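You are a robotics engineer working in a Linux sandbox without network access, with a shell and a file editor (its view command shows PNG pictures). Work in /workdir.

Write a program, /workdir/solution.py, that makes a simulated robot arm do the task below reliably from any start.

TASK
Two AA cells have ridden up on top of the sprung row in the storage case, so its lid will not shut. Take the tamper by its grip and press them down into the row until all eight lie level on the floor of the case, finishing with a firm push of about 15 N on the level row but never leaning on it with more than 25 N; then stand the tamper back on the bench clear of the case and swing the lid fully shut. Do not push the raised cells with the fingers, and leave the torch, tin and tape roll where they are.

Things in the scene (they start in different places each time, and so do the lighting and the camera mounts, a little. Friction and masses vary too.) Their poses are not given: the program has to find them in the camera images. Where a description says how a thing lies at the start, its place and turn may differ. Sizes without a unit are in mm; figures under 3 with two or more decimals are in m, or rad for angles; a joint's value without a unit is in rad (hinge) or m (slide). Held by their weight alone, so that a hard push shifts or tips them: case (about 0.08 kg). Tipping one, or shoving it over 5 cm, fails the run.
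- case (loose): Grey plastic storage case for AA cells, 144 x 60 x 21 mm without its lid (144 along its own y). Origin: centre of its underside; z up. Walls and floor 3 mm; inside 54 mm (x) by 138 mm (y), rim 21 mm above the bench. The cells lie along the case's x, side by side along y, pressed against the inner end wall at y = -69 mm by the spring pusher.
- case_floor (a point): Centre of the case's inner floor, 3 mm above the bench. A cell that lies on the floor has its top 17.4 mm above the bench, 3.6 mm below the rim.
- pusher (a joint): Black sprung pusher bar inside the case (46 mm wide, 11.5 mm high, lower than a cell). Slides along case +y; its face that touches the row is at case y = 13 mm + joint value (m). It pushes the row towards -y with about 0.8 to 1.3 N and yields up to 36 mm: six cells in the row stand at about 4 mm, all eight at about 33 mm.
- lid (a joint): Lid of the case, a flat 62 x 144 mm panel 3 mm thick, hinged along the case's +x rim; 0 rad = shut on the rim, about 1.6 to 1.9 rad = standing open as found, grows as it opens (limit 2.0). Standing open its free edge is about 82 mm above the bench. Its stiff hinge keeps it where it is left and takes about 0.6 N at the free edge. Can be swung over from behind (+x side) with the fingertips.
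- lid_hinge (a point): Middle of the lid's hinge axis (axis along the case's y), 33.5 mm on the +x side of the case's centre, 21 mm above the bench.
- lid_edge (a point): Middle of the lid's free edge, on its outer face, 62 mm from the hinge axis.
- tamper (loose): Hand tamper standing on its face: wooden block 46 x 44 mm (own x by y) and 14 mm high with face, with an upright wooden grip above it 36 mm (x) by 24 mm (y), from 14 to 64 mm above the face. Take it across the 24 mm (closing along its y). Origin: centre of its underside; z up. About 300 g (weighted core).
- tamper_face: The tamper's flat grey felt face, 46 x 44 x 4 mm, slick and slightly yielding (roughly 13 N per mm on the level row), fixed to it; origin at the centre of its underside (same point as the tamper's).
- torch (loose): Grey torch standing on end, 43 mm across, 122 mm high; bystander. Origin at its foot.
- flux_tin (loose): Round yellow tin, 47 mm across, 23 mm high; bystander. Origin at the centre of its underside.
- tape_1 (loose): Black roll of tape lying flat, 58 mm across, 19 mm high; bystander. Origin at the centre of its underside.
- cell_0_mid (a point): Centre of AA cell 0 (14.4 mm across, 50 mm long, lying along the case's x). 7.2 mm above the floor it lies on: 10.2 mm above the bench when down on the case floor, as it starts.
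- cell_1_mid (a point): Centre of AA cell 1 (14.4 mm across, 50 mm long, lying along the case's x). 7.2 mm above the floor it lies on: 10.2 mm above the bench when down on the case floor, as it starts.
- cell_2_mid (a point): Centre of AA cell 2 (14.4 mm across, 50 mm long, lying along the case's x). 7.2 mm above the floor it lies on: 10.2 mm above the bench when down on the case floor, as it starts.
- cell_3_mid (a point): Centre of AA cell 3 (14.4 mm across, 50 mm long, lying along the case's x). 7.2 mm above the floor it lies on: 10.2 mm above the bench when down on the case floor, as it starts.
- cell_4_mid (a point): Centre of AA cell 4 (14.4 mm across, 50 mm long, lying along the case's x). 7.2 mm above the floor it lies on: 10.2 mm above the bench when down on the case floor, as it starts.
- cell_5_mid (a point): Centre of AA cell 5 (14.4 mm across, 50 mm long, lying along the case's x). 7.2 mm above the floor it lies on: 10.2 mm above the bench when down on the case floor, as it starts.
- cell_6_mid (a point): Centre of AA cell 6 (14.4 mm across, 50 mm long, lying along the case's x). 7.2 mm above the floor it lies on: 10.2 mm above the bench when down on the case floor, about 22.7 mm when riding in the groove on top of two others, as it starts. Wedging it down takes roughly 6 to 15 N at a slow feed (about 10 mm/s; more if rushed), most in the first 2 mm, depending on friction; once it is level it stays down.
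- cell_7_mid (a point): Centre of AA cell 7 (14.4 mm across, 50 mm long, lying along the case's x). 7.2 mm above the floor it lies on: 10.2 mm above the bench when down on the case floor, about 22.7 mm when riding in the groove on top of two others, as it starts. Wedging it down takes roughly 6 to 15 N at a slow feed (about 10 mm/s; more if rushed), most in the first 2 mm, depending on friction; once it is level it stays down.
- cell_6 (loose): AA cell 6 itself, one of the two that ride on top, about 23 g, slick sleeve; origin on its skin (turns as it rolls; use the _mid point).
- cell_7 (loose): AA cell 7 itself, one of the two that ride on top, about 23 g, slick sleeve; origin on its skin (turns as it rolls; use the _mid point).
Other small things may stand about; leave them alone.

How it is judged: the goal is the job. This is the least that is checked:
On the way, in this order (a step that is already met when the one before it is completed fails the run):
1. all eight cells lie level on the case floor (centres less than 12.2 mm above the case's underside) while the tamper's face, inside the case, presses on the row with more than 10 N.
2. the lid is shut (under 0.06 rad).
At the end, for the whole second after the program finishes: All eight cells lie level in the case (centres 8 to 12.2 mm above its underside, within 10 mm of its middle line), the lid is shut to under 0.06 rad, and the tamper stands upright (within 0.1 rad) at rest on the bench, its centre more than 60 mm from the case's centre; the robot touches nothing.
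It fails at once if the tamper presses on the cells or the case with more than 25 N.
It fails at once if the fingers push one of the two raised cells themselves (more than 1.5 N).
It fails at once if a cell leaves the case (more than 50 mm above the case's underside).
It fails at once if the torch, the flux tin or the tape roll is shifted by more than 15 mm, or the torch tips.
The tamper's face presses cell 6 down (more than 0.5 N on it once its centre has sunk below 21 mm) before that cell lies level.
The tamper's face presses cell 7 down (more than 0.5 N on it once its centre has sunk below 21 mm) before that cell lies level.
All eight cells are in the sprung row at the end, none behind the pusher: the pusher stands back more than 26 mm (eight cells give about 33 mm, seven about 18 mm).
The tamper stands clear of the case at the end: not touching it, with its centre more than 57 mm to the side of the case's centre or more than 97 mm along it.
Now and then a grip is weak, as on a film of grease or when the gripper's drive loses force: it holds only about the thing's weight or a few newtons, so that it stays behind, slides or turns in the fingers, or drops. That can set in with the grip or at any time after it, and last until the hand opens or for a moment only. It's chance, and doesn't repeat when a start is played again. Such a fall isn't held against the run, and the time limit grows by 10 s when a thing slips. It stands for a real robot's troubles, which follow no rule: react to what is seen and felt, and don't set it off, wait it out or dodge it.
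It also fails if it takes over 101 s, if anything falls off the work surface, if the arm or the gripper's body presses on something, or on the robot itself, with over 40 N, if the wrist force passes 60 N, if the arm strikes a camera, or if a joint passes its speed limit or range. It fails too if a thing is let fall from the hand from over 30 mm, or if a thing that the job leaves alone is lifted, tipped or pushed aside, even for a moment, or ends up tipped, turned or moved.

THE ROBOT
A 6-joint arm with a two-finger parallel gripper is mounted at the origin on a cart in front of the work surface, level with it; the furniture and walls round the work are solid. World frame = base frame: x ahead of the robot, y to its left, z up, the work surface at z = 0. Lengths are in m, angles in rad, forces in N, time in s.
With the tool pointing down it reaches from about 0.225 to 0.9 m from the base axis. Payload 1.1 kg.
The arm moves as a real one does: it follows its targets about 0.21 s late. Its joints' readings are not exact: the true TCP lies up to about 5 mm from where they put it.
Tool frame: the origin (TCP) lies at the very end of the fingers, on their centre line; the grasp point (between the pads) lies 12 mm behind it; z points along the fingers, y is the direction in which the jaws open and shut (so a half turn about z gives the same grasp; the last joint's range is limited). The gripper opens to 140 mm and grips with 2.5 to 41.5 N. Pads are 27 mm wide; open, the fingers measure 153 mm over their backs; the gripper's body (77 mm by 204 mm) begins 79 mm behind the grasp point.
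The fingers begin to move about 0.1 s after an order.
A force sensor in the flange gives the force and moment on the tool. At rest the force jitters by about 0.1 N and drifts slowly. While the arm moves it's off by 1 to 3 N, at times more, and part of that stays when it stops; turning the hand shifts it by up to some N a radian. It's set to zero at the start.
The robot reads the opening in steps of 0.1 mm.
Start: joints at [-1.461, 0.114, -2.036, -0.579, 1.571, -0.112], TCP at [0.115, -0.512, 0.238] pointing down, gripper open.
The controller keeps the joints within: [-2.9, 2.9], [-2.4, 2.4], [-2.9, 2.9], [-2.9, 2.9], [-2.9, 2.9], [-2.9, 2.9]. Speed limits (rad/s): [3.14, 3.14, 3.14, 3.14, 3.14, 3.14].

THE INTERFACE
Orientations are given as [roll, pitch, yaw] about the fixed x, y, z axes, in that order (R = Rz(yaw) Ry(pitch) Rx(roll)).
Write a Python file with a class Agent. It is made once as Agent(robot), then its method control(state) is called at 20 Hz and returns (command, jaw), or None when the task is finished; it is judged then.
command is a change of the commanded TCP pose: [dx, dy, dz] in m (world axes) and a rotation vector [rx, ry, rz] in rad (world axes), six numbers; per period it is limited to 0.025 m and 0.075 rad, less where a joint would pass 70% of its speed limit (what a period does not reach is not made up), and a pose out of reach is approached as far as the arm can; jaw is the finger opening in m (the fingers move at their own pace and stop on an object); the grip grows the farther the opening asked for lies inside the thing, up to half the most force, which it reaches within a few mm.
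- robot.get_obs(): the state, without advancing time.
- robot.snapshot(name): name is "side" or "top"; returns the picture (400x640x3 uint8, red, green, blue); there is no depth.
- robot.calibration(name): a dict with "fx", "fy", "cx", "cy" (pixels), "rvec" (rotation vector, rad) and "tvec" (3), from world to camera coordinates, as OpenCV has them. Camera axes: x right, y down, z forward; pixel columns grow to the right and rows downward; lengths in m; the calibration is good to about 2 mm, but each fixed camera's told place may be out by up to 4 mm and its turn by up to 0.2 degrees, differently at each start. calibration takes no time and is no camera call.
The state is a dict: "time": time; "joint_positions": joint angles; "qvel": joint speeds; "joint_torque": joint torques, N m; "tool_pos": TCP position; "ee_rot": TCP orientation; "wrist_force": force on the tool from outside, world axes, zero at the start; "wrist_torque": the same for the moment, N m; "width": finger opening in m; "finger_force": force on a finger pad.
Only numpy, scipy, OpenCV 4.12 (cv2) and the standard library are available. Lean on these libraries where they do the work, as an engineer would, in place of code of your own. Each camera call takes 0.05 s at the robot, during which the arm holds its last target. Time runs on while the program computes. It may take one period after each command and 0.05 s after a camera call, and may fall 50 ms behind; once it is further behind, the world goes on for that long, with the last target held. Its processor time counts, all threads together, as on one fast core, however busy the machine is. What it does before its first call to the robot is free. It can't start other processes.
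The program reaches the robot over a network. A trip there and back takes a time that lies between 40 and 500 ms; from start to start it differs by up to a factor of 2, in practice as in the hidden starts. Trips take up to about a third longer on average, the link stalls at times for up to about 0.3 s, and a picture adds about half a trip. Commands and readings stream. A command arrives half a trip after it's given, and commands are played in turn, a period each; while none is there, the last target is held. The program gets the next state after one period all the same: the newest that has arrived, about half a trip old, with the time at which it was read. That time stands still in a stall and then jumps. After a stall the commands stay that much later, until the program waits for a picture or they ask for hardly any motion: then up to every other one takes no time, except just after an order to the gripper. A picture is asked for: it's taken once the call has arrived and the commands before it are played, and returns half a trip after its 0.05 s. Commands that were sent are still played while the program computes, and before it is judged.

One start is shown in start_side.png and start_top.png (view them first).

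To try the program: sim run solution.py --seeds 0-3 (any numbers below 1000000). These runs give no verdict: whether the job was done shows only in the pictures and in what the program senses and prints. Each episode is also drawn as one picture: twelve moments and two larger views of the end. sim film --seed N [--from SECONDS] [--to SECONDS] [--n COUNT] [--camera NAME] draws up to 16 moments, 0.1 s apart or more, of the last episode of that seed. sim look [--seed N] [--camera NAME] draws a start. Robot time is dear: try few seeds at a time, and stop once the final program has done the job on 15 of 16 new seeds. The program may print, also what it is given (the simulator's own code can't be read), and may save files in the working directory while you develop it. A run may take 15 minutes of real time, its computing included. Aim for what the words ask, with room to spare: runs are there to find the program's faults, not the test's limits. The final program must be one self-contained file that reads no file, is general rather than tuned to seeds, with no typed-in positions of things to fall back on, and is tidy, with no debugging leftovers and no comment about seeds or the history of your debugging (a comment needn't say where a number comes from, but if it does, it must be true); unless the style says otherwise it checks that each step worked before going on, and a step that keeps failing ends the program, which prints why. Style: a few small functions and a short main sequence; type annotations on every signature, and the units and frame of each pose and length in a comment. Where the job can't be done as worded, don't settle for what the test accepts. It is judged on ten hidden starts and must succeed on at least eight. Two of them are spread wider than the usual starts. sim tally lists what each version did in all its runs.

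View /workdir/start_side.png

View /workdir/start_top.png

```bash
cd /workdir; ls -la; sim --help; sim run --help; sim look --help; sim film --help; nproc; python -V
```

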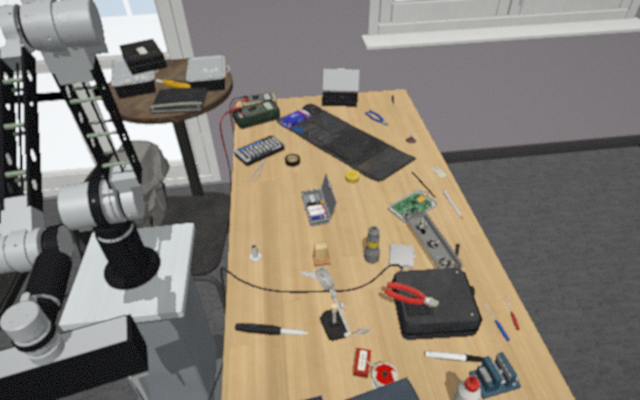

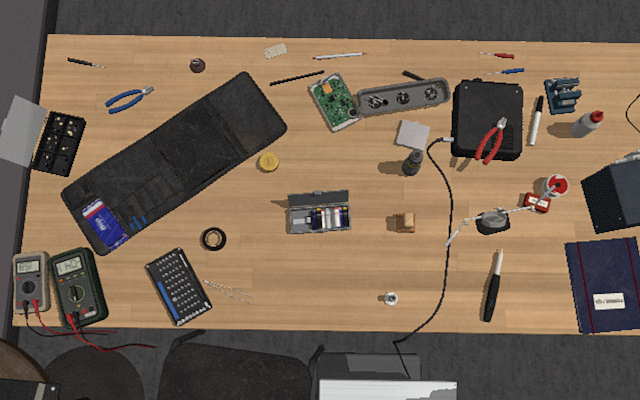

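```text
total 856
drwxr-xr-x  3 agent agent   4096 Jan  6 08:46 .
drwxr-xr-x 23 root  root    4096 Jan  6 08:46 ..
drwxr-xr-x  2 agent agent   4096 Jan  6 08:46 pics
-rw-r--r--  1 agent agent 411393 Jan  1  1970 start_side.png
-rw-r--r--  1 agent agent 449086 Jan  1  1970 start_top.png
usage: sim [-h] {run,look,film,tally} ...

positional arguments:
  {run,look,film,tally}

options:
  -h, --help            show this help message and exit
usage: sim run [-h] [--seeds SEEDS] [--film] program

positional arguments:
  program

options:
  -h, --help     show this help message and exit
  --seeds SEEDS
  --film
usage: sim look [-h] [--seed SEED] [--camera CAMERA]

options:
  -h, --help       show this help message and exit
  --seed SEED
  --camera CAMERA
usage: sim film [-h] [--seed SEED] [--from START] [--to STOP] [--n N]
                [--camera CAMERA]

options:
  -h, --help       show this help message and exit
  --seed SEED
  --from START
  --to STOP
  --n N
  --camera CAMERA
4
Python 3.13.15
```

```bash
cd /workdir; for s in 0 1 2; do sim look --seed $s; done; sim look --seed 0 --camera top; ls -la . pics; sim tally; python -c "
import cv2
a=cv2.imread('start_top.png')[140:280,240:460];b=cv2.imread('start_side.png')[150:290,240:460]
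import numpy as np
cv2.imwrite('z.png',cv2.resize(np.vstack([a,b]),None,fx=5,fy=5,interpolation=cv2.INTER_CUBIC))"
```

View /workdir/z.png

```text
picture: /workdir/pics/look_1.png
picture: /workdir/pics/look_2.png
picture: /workdir/pics/look_3.png
picture: /workdir/pics/look_4.png
.:
total 856
drwxr-xr-x  3 agent agent   4096 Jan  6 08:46 .
drwxr-xr-x 23 root  root    4096 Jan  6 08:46 ..
drwxr-xr-x  2 agent agent   4096 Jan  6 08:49 pics
-rw-r--r--  1 agent agent 411393 Jan  1  1970 start_side.png
-rw-r--r--  1 agent agent 449086 Jan  1  1970 start_top.png

pics:
total 1684
drwxr-xr-x 2 agent agent   4096 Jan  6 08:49 .
drwxr-xr-x 3 agent agent   4096 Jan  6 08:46 ..
-rw-r--r-- 1 agent agent 421000 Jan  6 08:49 look_1.png
-rw-r--r-- 1 agent agent 415395 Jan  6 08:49 look_2.png
-rw-r--r-- 1 agent agent 421327 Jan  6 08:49 look_3.png
-rw-r--r-- 1 agent agent 450929 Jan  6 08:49 look_4.png
no runs yet
```

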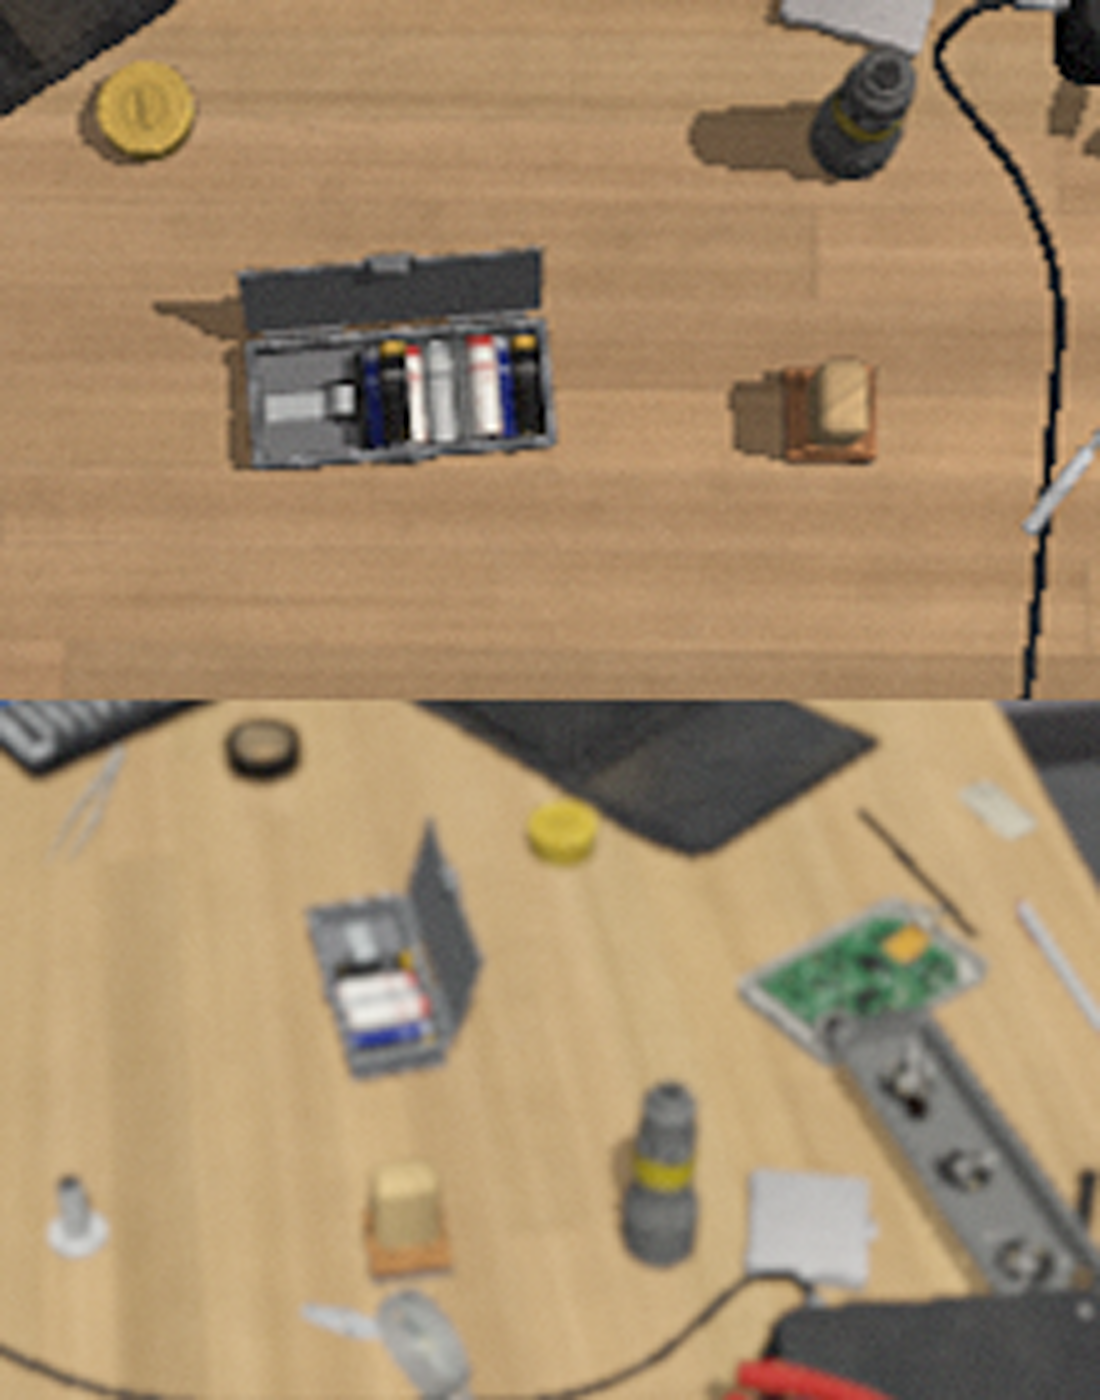

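```bash
cd /workdir; mkdir -p data; cat > probe.py <<'E'
import numpy as np, pickle, time, os
class Agent:
    def __init__(s, robot):
        s.r=robot
        d={}
        o=robot.get_obs(); print(o)
        for n in ('top','side'):
            d[n]=[]
            for k in range(2):
                d[n].append(robot.snapshot(n)); print(robot.get_obs()['time'])
            d['c'+n]=robot.calibration(n); print(d['c'+n])
        k=len([f for f in os.listdir('/workdir/data') if f.startswith('p')])
        pickle.dump(d,open(f'/workdir/data/p{k}_{os.getpid()}.pkl','wb'))
    def control(s,st): return None
E
time sim run probe.py --seeds 0-3; ls data pics
```

```text
seed 0: ran (2.48 s)
  peaks (forces smoothed over 0.04 s; joint_speed as a share of its limit): {'wrist_N': 0.02, 'joint_speed': 0.0}
  printed:
    {'time': 0.0, 'joint_positions': array([-1.46100769,  0.11381304, -2.03697183, -0.57775607,  1.57080251,
           -0.11201974]), 'qvel': array([ 9.38584255e-04, -6.72431712e-04, -1.49214849e-03, -5.30111972e-04,
           -1.37184744e-03, -7.72207907e-05]), 'joint_torque': array([ 3.80165787e-02, -1.45485382e+01,  1.02763099e+01, -2.19914938e+00,
           -1.19306446e-02,  1.91263324e-02]), 'tool_pos': array([ 0.11540519, -0.51136117,  0.23772193]), 'ee_rot': array([-3.14133695e+00,  2.21778951e-03, -1.34898767e+00]), 'wrist_force': array([0., 0., 0.]), 'wrist_torque': array([-8.21015035e-05, -1.15519438e-03,  6.98789097e-04]), 'finger_force': 0.0, 'width': 0.13968}
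    0.2
    0.5333
    {'fx': 573.1666551387805, 'fy': 573.1666551387805, 'cx': 329.98431838229936, 'cy': 199.82892985833567, 'rvec': array([ 2.13255197, -2.12353374,  0.19443849]), 'tvec': array([0.14800515, 0.5557523 , 1.29240925])}
    0.8417
    1.1083
    {'fx': 444.52167624854917, 'fy': 444.52167624854917, 'cx': 325.83923119506034, 'cy': 195.08553439891182, 'rvec': array([ 2.3039276 , -0.16396544,  0.0496485 ]), 'tvec': array([-0.50913222,  0.19602941,  1.22215808])}
seed 1: ran (2.58 s)
  peaks (forces smoothed over 0.04 s; joint_speed as a share of its limit): {'wrist_N': 0.02, 'joint_speed': 0.0}
  printed:
    {'time': 0.0, 'joint_positions': array([-1.46099836,  0.11382159, -2.03698483, -0.57776535,  1.57080514,
           -0.11199508]), 'qvel': array([-1.50158840e-04,  9.50562389e-05, -1.25993835e-03,  5.96186249e-05,
            1.65778475e-03,  1.29652297e-03]), 'joint_torque': array([  0.04840354, -14.61134813,  10.30001656,  -2.19203608,
             0.040999  ,   0.04457155]), 'tool_pos': array([ 0.11541017, -0.51135641,  0.23771278]), 'ee_rot': array([-3.14133302e+00,  2.22969182e-03, -1.34900301e+00]), 'wrist_force': array([0., 0., 0.]), 'wrist_torque': array([0.01338936, 0.00892573, 0.00504526]), 'finger_force': 0.0, 'width': 0.13968}
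    0.225
    0.5
    {'fx': 573.1666551387805, 'fy': 573.1666551387805, 'cx': 329.98431838229936, 'cy': 199.82892985833567, 'rvec': array([ 2.12325745, -2.16350055,  0.17397602]), 'tvec': array([0.14036377, 0.52229182, 1.30335112])}
    0.8917
    1.1833
    {'fx': 444.52167624854917, 'fy': 444.52167624854917, 'cx': 325.83923119506034, 'cy': 195.08553439891182, 'rvec': array([ 2.33570274, -0.13380622,  0.04616751]), 'tvec': array([-0.51601007,  0.16932507,  1.24386716])}
seed 2: ran (2.48 s)
  peaks (forces smoothed over 0.04 s; joint_speed as a share of its limit): {'wrist_N': 0.02, 'joint_speed': 0.0}
  printed:
    {'time': 0.0, 'joint_positions': array([-1.46098581,  0.11382191, -2.03697883, -0.57775694,  1.570795  ,
           -0.1119876 ]), 'qvel': array([-0.00034649, -0.00088793,  0.0010857 ,  0.0006932 ,  0.00089491,
           -0.00123489]), 'joint_torque': array([ 3.81886495e-02, -1.46535696e+01,  1.02744381e+01, -2.20010425e+00,
           -7.58441058e-03, -3.45360091e-02]), 'tool_pos': array([ 0.11541432, -0.5113559 ,  0.23771415]), 'ee_rot': array([-3.14134281e+00,  2.23354420e-03, -1.34899793e+00]), 'wrist_force': array([0., 0., 0.]), 'wrist_torque': array([-0.00020554,  0.00194518,  0.00146685]), 'finger_force': 0.0, 'width': 0.13968}
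    0.2583
    0.525
    {'fx': 573.1666551387805, 'fy': 573.1666551387805, 'cx': 329.98431838229936, 'cy': 199.82892985833567, 'rvec': array([ 2.09649689, -2.15900189,  0.18094926]), 'tvec': array([0.15353277, 0.53463567, 1.32060418])}
    0.8417
    1.1
    {'fx': 444.52167624854917, 'fy': 444.52167624854917, 'cx': 325.83923119506034, 'cy': 195.08553439891182, 'rvec': array([ 2.29558486, -0.14911361,  0.04905304]), 'tvec': array([-0.52617351,  0.21672443,  1.23386421])}
seed 3: ran (2.44 s)
  peaks (forces smoothed over 0.04 s; joint_speed as a share of its limit): {'wrist_N': 0.02, 'joint_speed': 0.0}
  printed:
    {'time': 0.0, 'joint_positions': array([-1.46099486,  0.11382023, -2.03698815, -0.577758  ,  1.57081769,
           -0.11199999]), 'qvel': array([-0.00060578,  0.00060416,  0.00025681,  0.0010066 , -0.0003701 ,
           -0.00086517]), 'joint_torque': array([-1.90079623e-03, -1.47245060e+01,  1.02636472e+01, -2.14636685e+00,
            1.50183757e-02, -6.90201853e-03]), 'tool_pos': array([ 0.11541452, -0.51135253,  0.23771079]), 'ee_rot': array([-3.14131949e+00,  2.23753906e-03, -1.34899458e+00]), 'wrist_force': array([0., 0., 0.]), 'wrist_torque': array([-0.0105407 ,  0.00165096,  0.00803544]), 'finger_force': 0.0, 'width': 0.13968}
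    0.2083
    0.4667
    {'fx': 573.1666551387805, 'fy': 573.1666551387805, 'cx': 329.98431838229936, 'cy': 199.82892985833567, 'rvec': array([ 2.12058605, -2.14813705,  0.16870705]), 'tvec': array([0.14622316, 0.53582376, 1.31960632])}
    0.7917
    1.05
    {'fx': 444.52167624854917, 'fy': 444.52167624854917, 'cx': 325.83923119506034, 'cy': 195.08553439891182, 'rvec': array([ 2.31112542, -0.11856661,  0.08137597]), 'tvec': array([-0.52792923,  0.17654481,  1.23114454])}
4 run
data:
p0_943.pkl
p1_948.pkl
p2_942.pkl
p3_946.pkl

pics:
look_1.png
look_2.png
look_3.png
look_4.png

real	0m7.516s
user	0m0.022s
sys	0m0.008s
```

```bash
cd /workdir; for s in $(seq 4 27); do for c in top side; do p=$(sim look --seed $s --camera $c | awk '{print $2}'); mv $p data/l${s}_$c.png; done; done
python -c "
import cv2,numpy as np
for c,sl in (('top',np.s_[110:320,190:480]),('side',np.s_[120:330,190:480])):
  ims=[cv2.imread(f'data/l{s}_{c}.png')[sl] for s in range(4,28)]
  cv2.imwrite(f'm_{c}.png',cv2.resize(np.vstack([np.hstack(ims[i:i+4]) for i in range(0,24,4)]),None,fx=1.6,fy=1.6,interpolation=cv2.INTER_CUBIC))"
```

View /workdir/m_top.png

View /workdir/m_side.png

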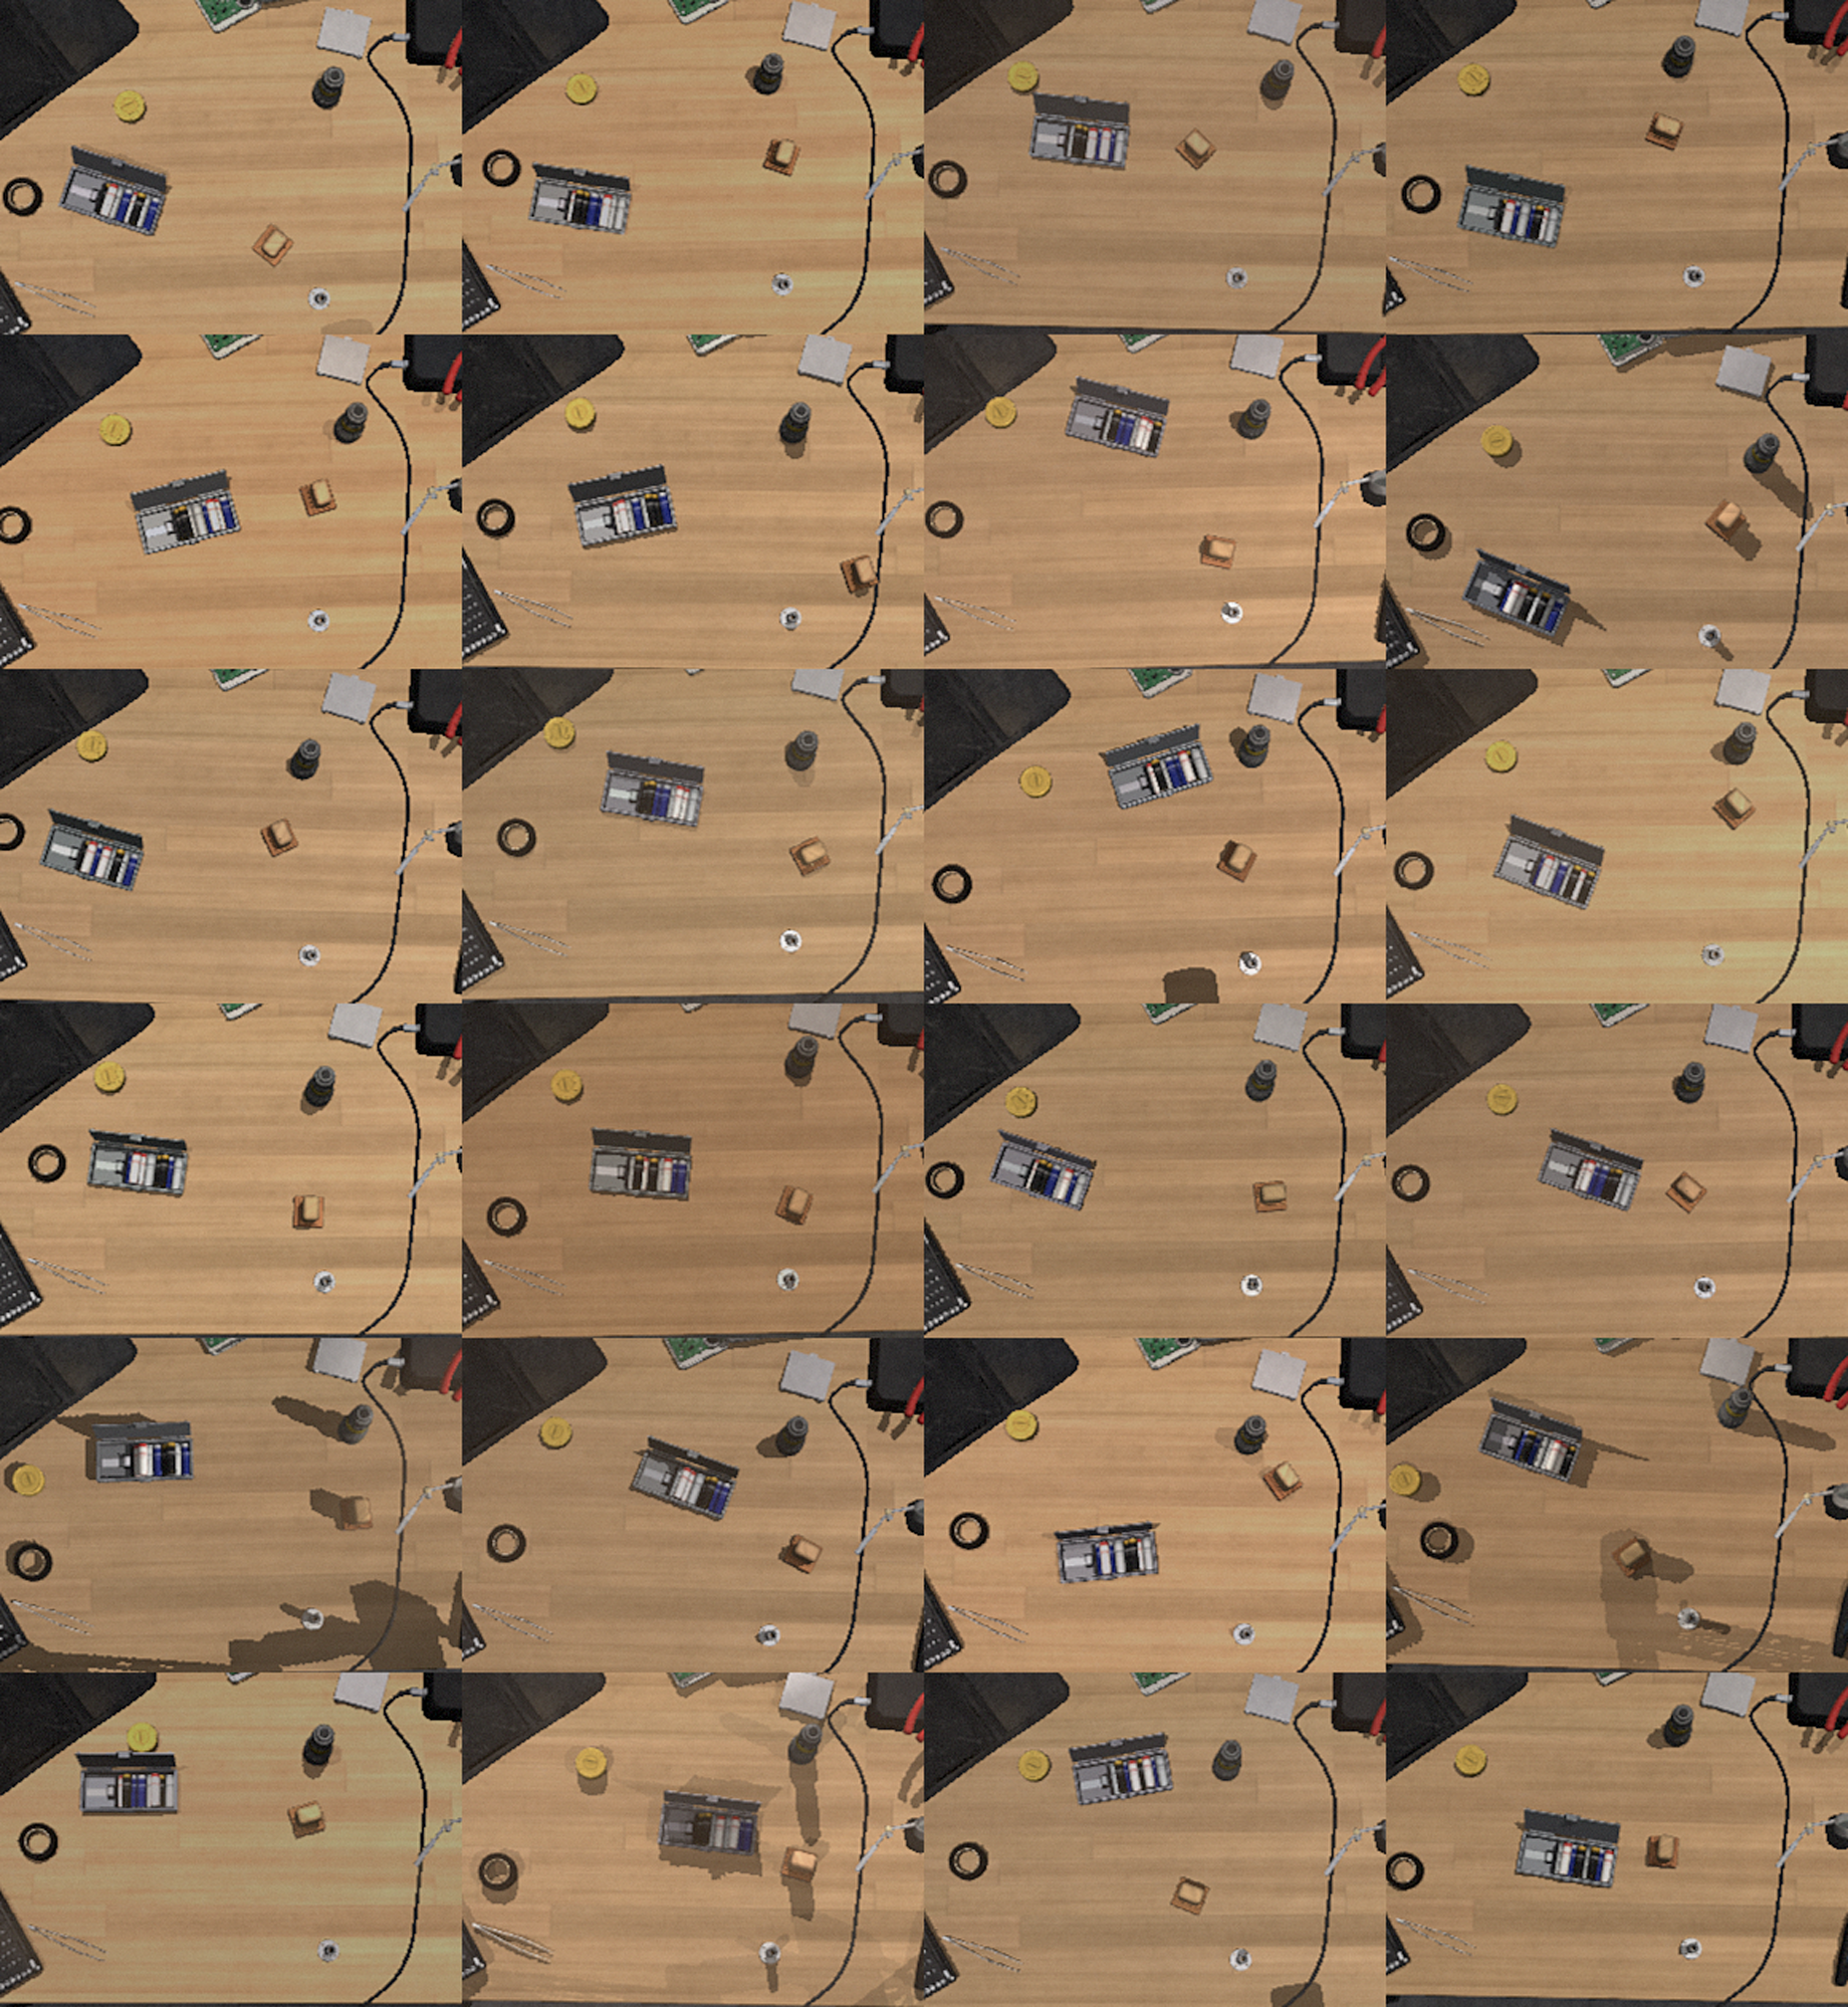

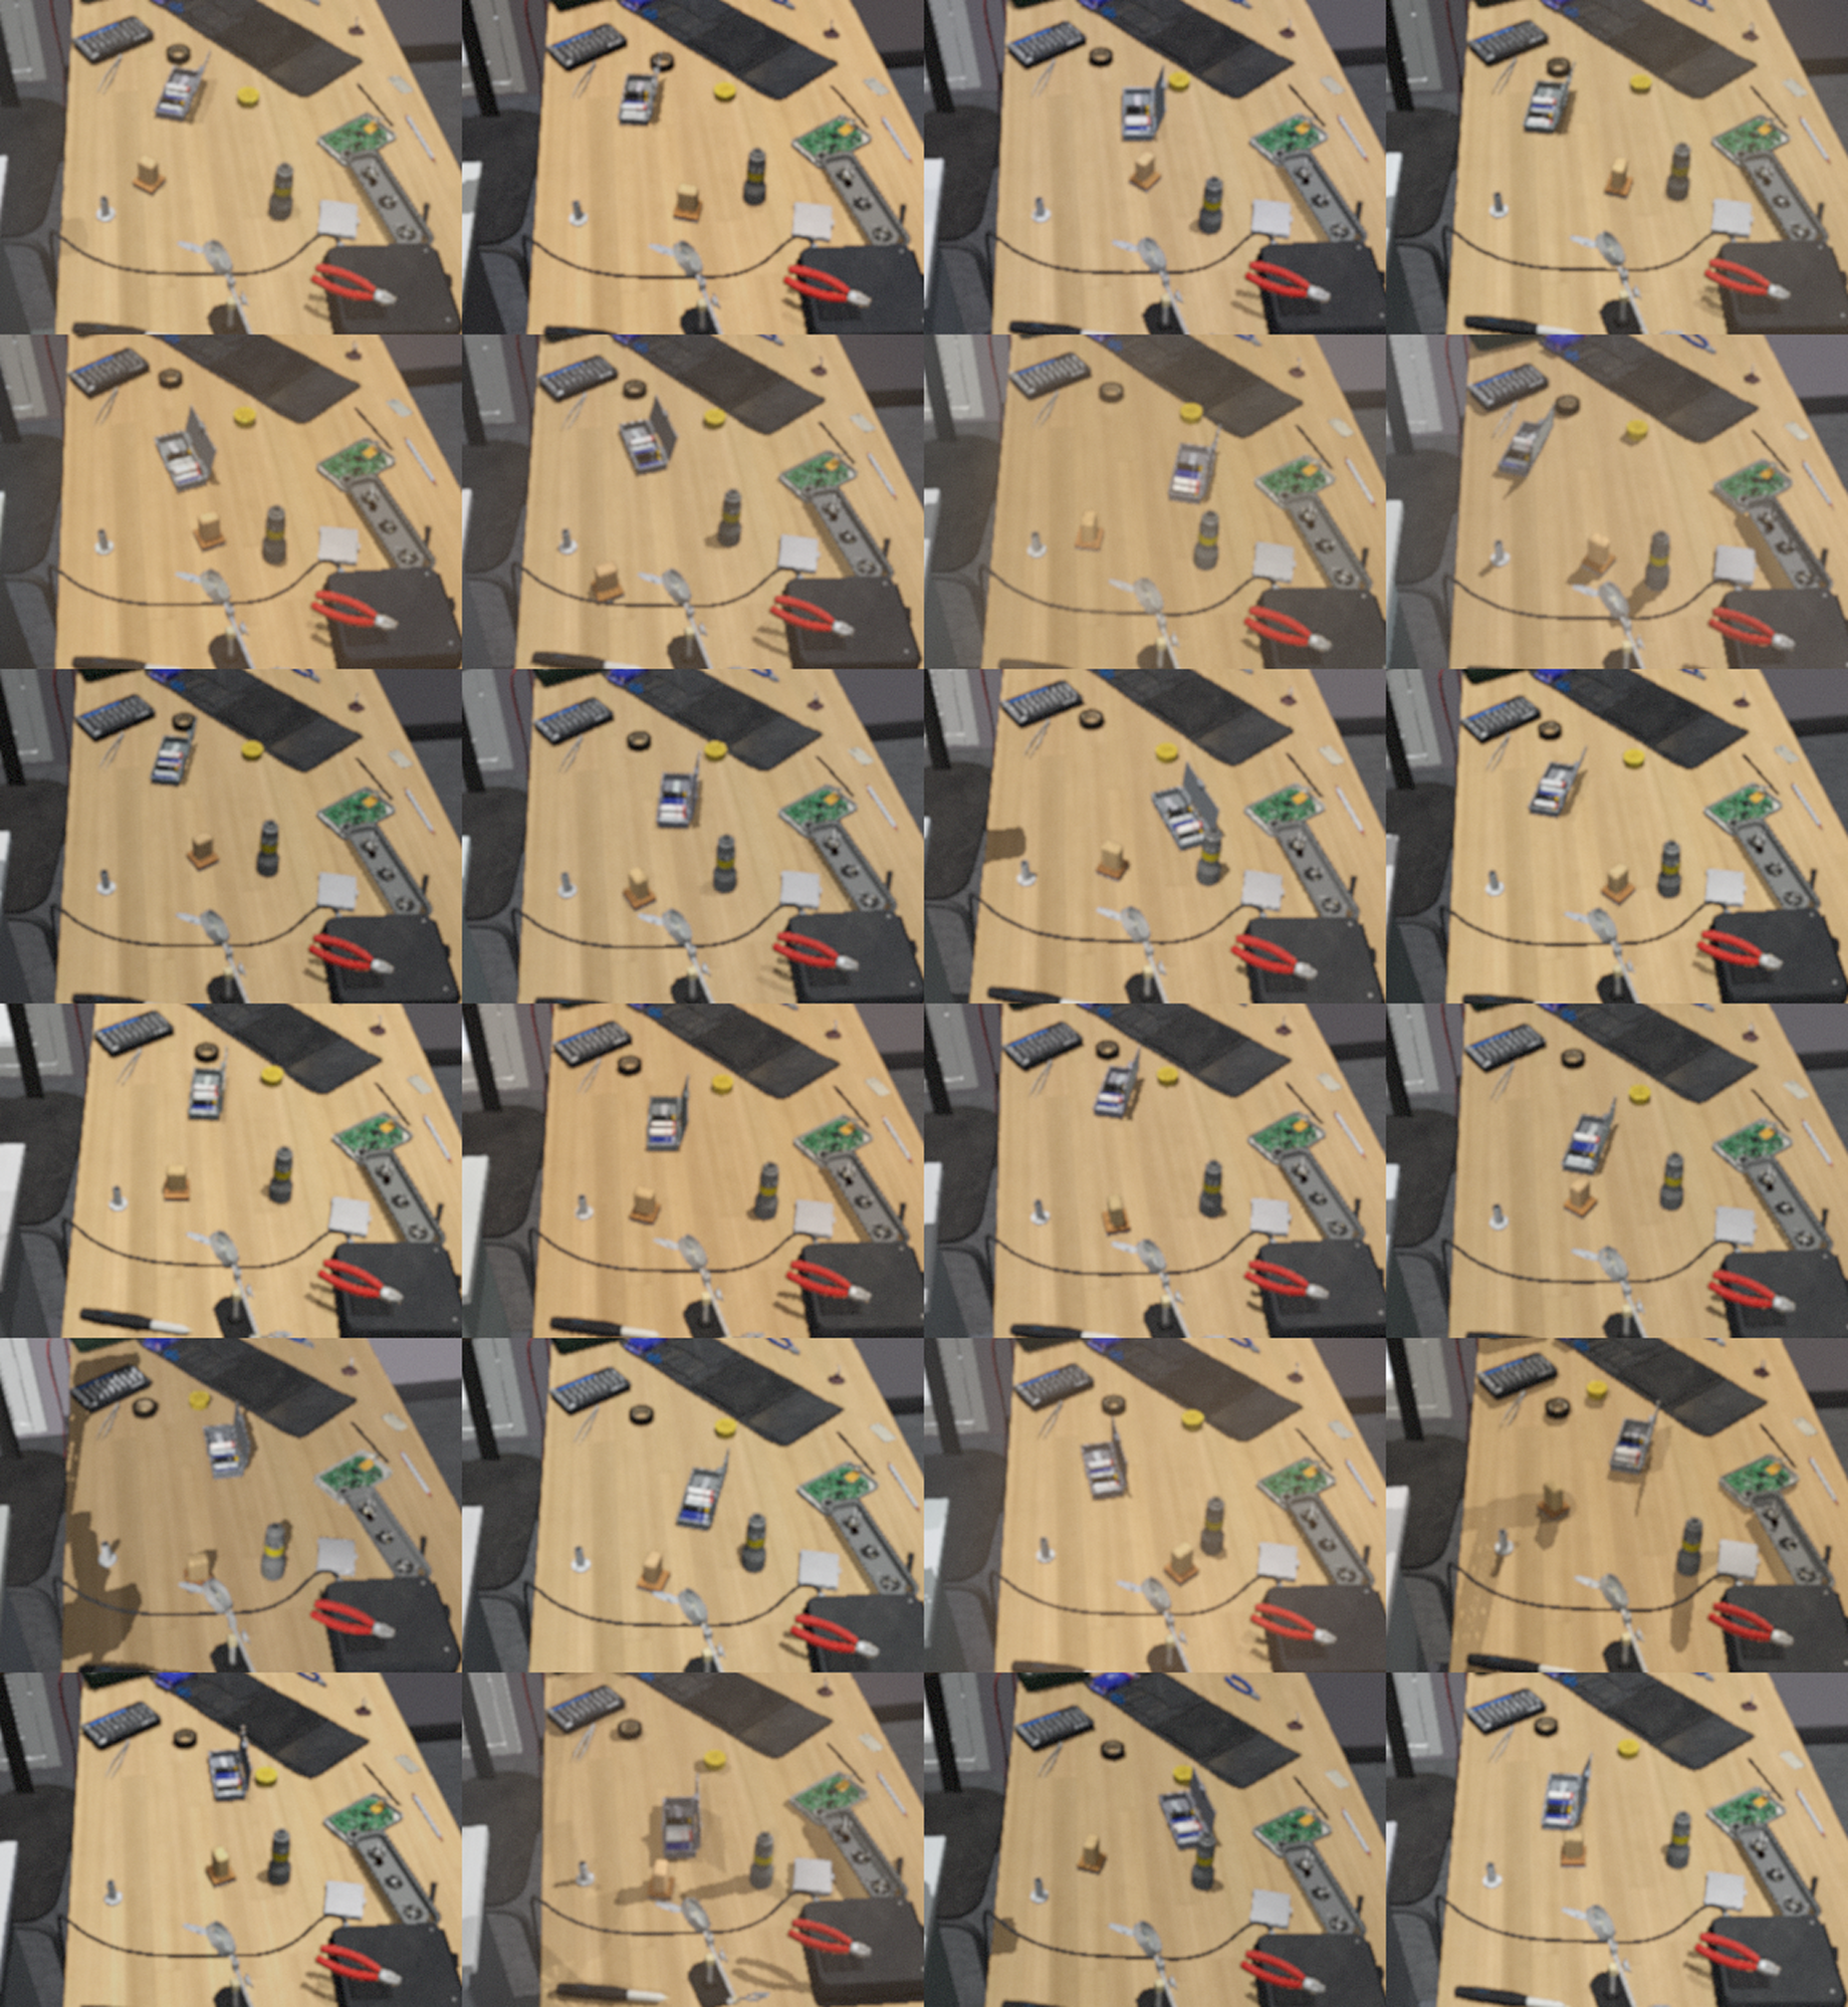

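```bash
cd /workdir; cat > cal.py <<'E'
import json
class Agent:
    def __init__(s, robot):
        print('CAL',json.dumps({n:{k:(v.tolist() if hasattr(v,'tolist') else v) for k,v in robot.calibration(n).items()} for n in('top','side')}))
    def control(s,st): return None
E
sim run cal.py --seeds 0-27 > cal.txt; grep -c CAL cal.txt; head -3 cal.txt | cut -c1-200
for s in 0 1 2 3; do for c in top side; do p=$(sim look --seed $s --camera $c | awk '{print $2}'); mv $p data/l${s}_$c.png; done; done
cat > ld.py <<'E'
import json,cv2,numpy as np,re
CAL={}
for l in open('/workdir/cal.txt'):
    m=re.match(r'seed (\d+)',l)
    if m: s=int(m[1])
    if 'CAL' in l: CAL[s]=json.loads(l.split('CAL')[1])
def img(s,c): return cv2.imread(f'/workdir/data/l{s}_{c}.png')[...,::-1].copy()
E
python -c "
from ld import *
import pickle,glob
for s in range(5):
  for c in CAL[s]:
    k=CAL[s][c];R=cv2.Rodrigues(np.array(k['rvec']))[0];print(s,c,-R.T@k['tvec'],R[2])
for f in sorted(glob.glob('data/p*pkl')):
  d=pickle.load(open(f,'rb'))
  for c in('top','side'):
    print(f,c,(d[c][0].astype(float)-d[c][1]).std(),[round((d[c][0].astype(float)-img(s,c)).std(),1) for s in range(4)])
out=[]
for s in range(20):
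  a=img(s,'top').astype(int);m=((a[...,2]-a[...,0])>40)[130:300,200:400];ys,xs=np.nonzero(m);x=int(np.median(xs))+200;y=int(np.median(ys))+130
  out.append(cv2.resize(img(s,'top')[y-30:y+22,x-50:x+30,::-1],None,fx=6,fy=6,interpolation=cv2.INTER_CUBIC))
cv2.imwrite('z.png',np.vstack([np.hstack(out[i:i+4]) for i in range(0,20,4)]))
"
```

View /workdir/z.png

```text
28
seed 0: ran (1.3 s)
  peaks (forces smoothed over 0.04 s; joint_speed as a share of its limit): {'wrist_N': 0.02, 'joint_speed': 0.0}
  printed:
0 top [0.3145966  0.15265782 1.37069777] [ 0.17917208 -0.00171246 -0.98381626]
0 side [ 0.41663094 -0.83528607  0.95918161] [ 0.08830842  0.73422387 -0.67313961]
1 top [0.31684638 0.14121226 1.36780201] [ 0.15478848 -0.00794724 -0.98791567]
1 side [ 0.43415745 -0.83008656  0.98214383] [ 0.07447576  0.71524468 -0.69489453]
2 top [0.30136502 0.13464415 1.39443648] [ 0.173658    0.00228103 -0.98480338]
2 side [ 0.43868322 -0.83637131  0.97687716] [ 0.08373982  0.74103588 -0.66622329]
3 top [0.31684805 0.13409352 1.3897753 ] [ 0.16192668  0.00381403 -0.98679542]
3 side [ 0.41628959 -0.83972108  0.97322438] [ 0.0964953   0.730786   -0.67575178]
4 top [0.31862631 0.13970935 1.36527388] [ 0.18085682 -0.00917175 -0.98346667]
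4 side [ 0.42326699 -0.82812756  0.9826501 ] [ 0.09529198  0.72466426 -0.68248161]
data/p0_943.pkl top 3.7243295620583625 [np.float64(3.7), np.float64(47.1), np.float64(41.0), np.float64(38.7)]
data/p0_943.pkl side 3.354053830895317 [np.float64(3.4), np.float64(46.3), np.float64(48.1), np.float64(46.9)]
data/p1_948.pkl top 3.798928546523076 [np.float64(41.0), np.float64(39.9), np.float64(3.8), np.float64(33.2)]
data/p1_948.pkl side 3.3265921926921718 [np.float64(48.1), np.float64(58.5), np.float64(3.3), np.float64(53.0)]
data/p2_942.pkl top 3.800150634055228 [np.float64(47.1), np.float64(3.8), np.float64(39.9), np.float64(41.5)]
data/p2_942.pkl side 3.072479598913635 [np.float64(46.3), np.float64(3.1), np.float64(58.5), np.float64(46.3)]
data/p3_946.pkl top 3.803414573378164 [np.float64(38.7), np.float64(41.5), np.float64(33.2), np.float64(3.8)]
data/p3_946.pkl side 3.274046835564678 [np.float64(46.9), np.float64(46.3), np.float64(53.1), np.float64(3.3)]
```

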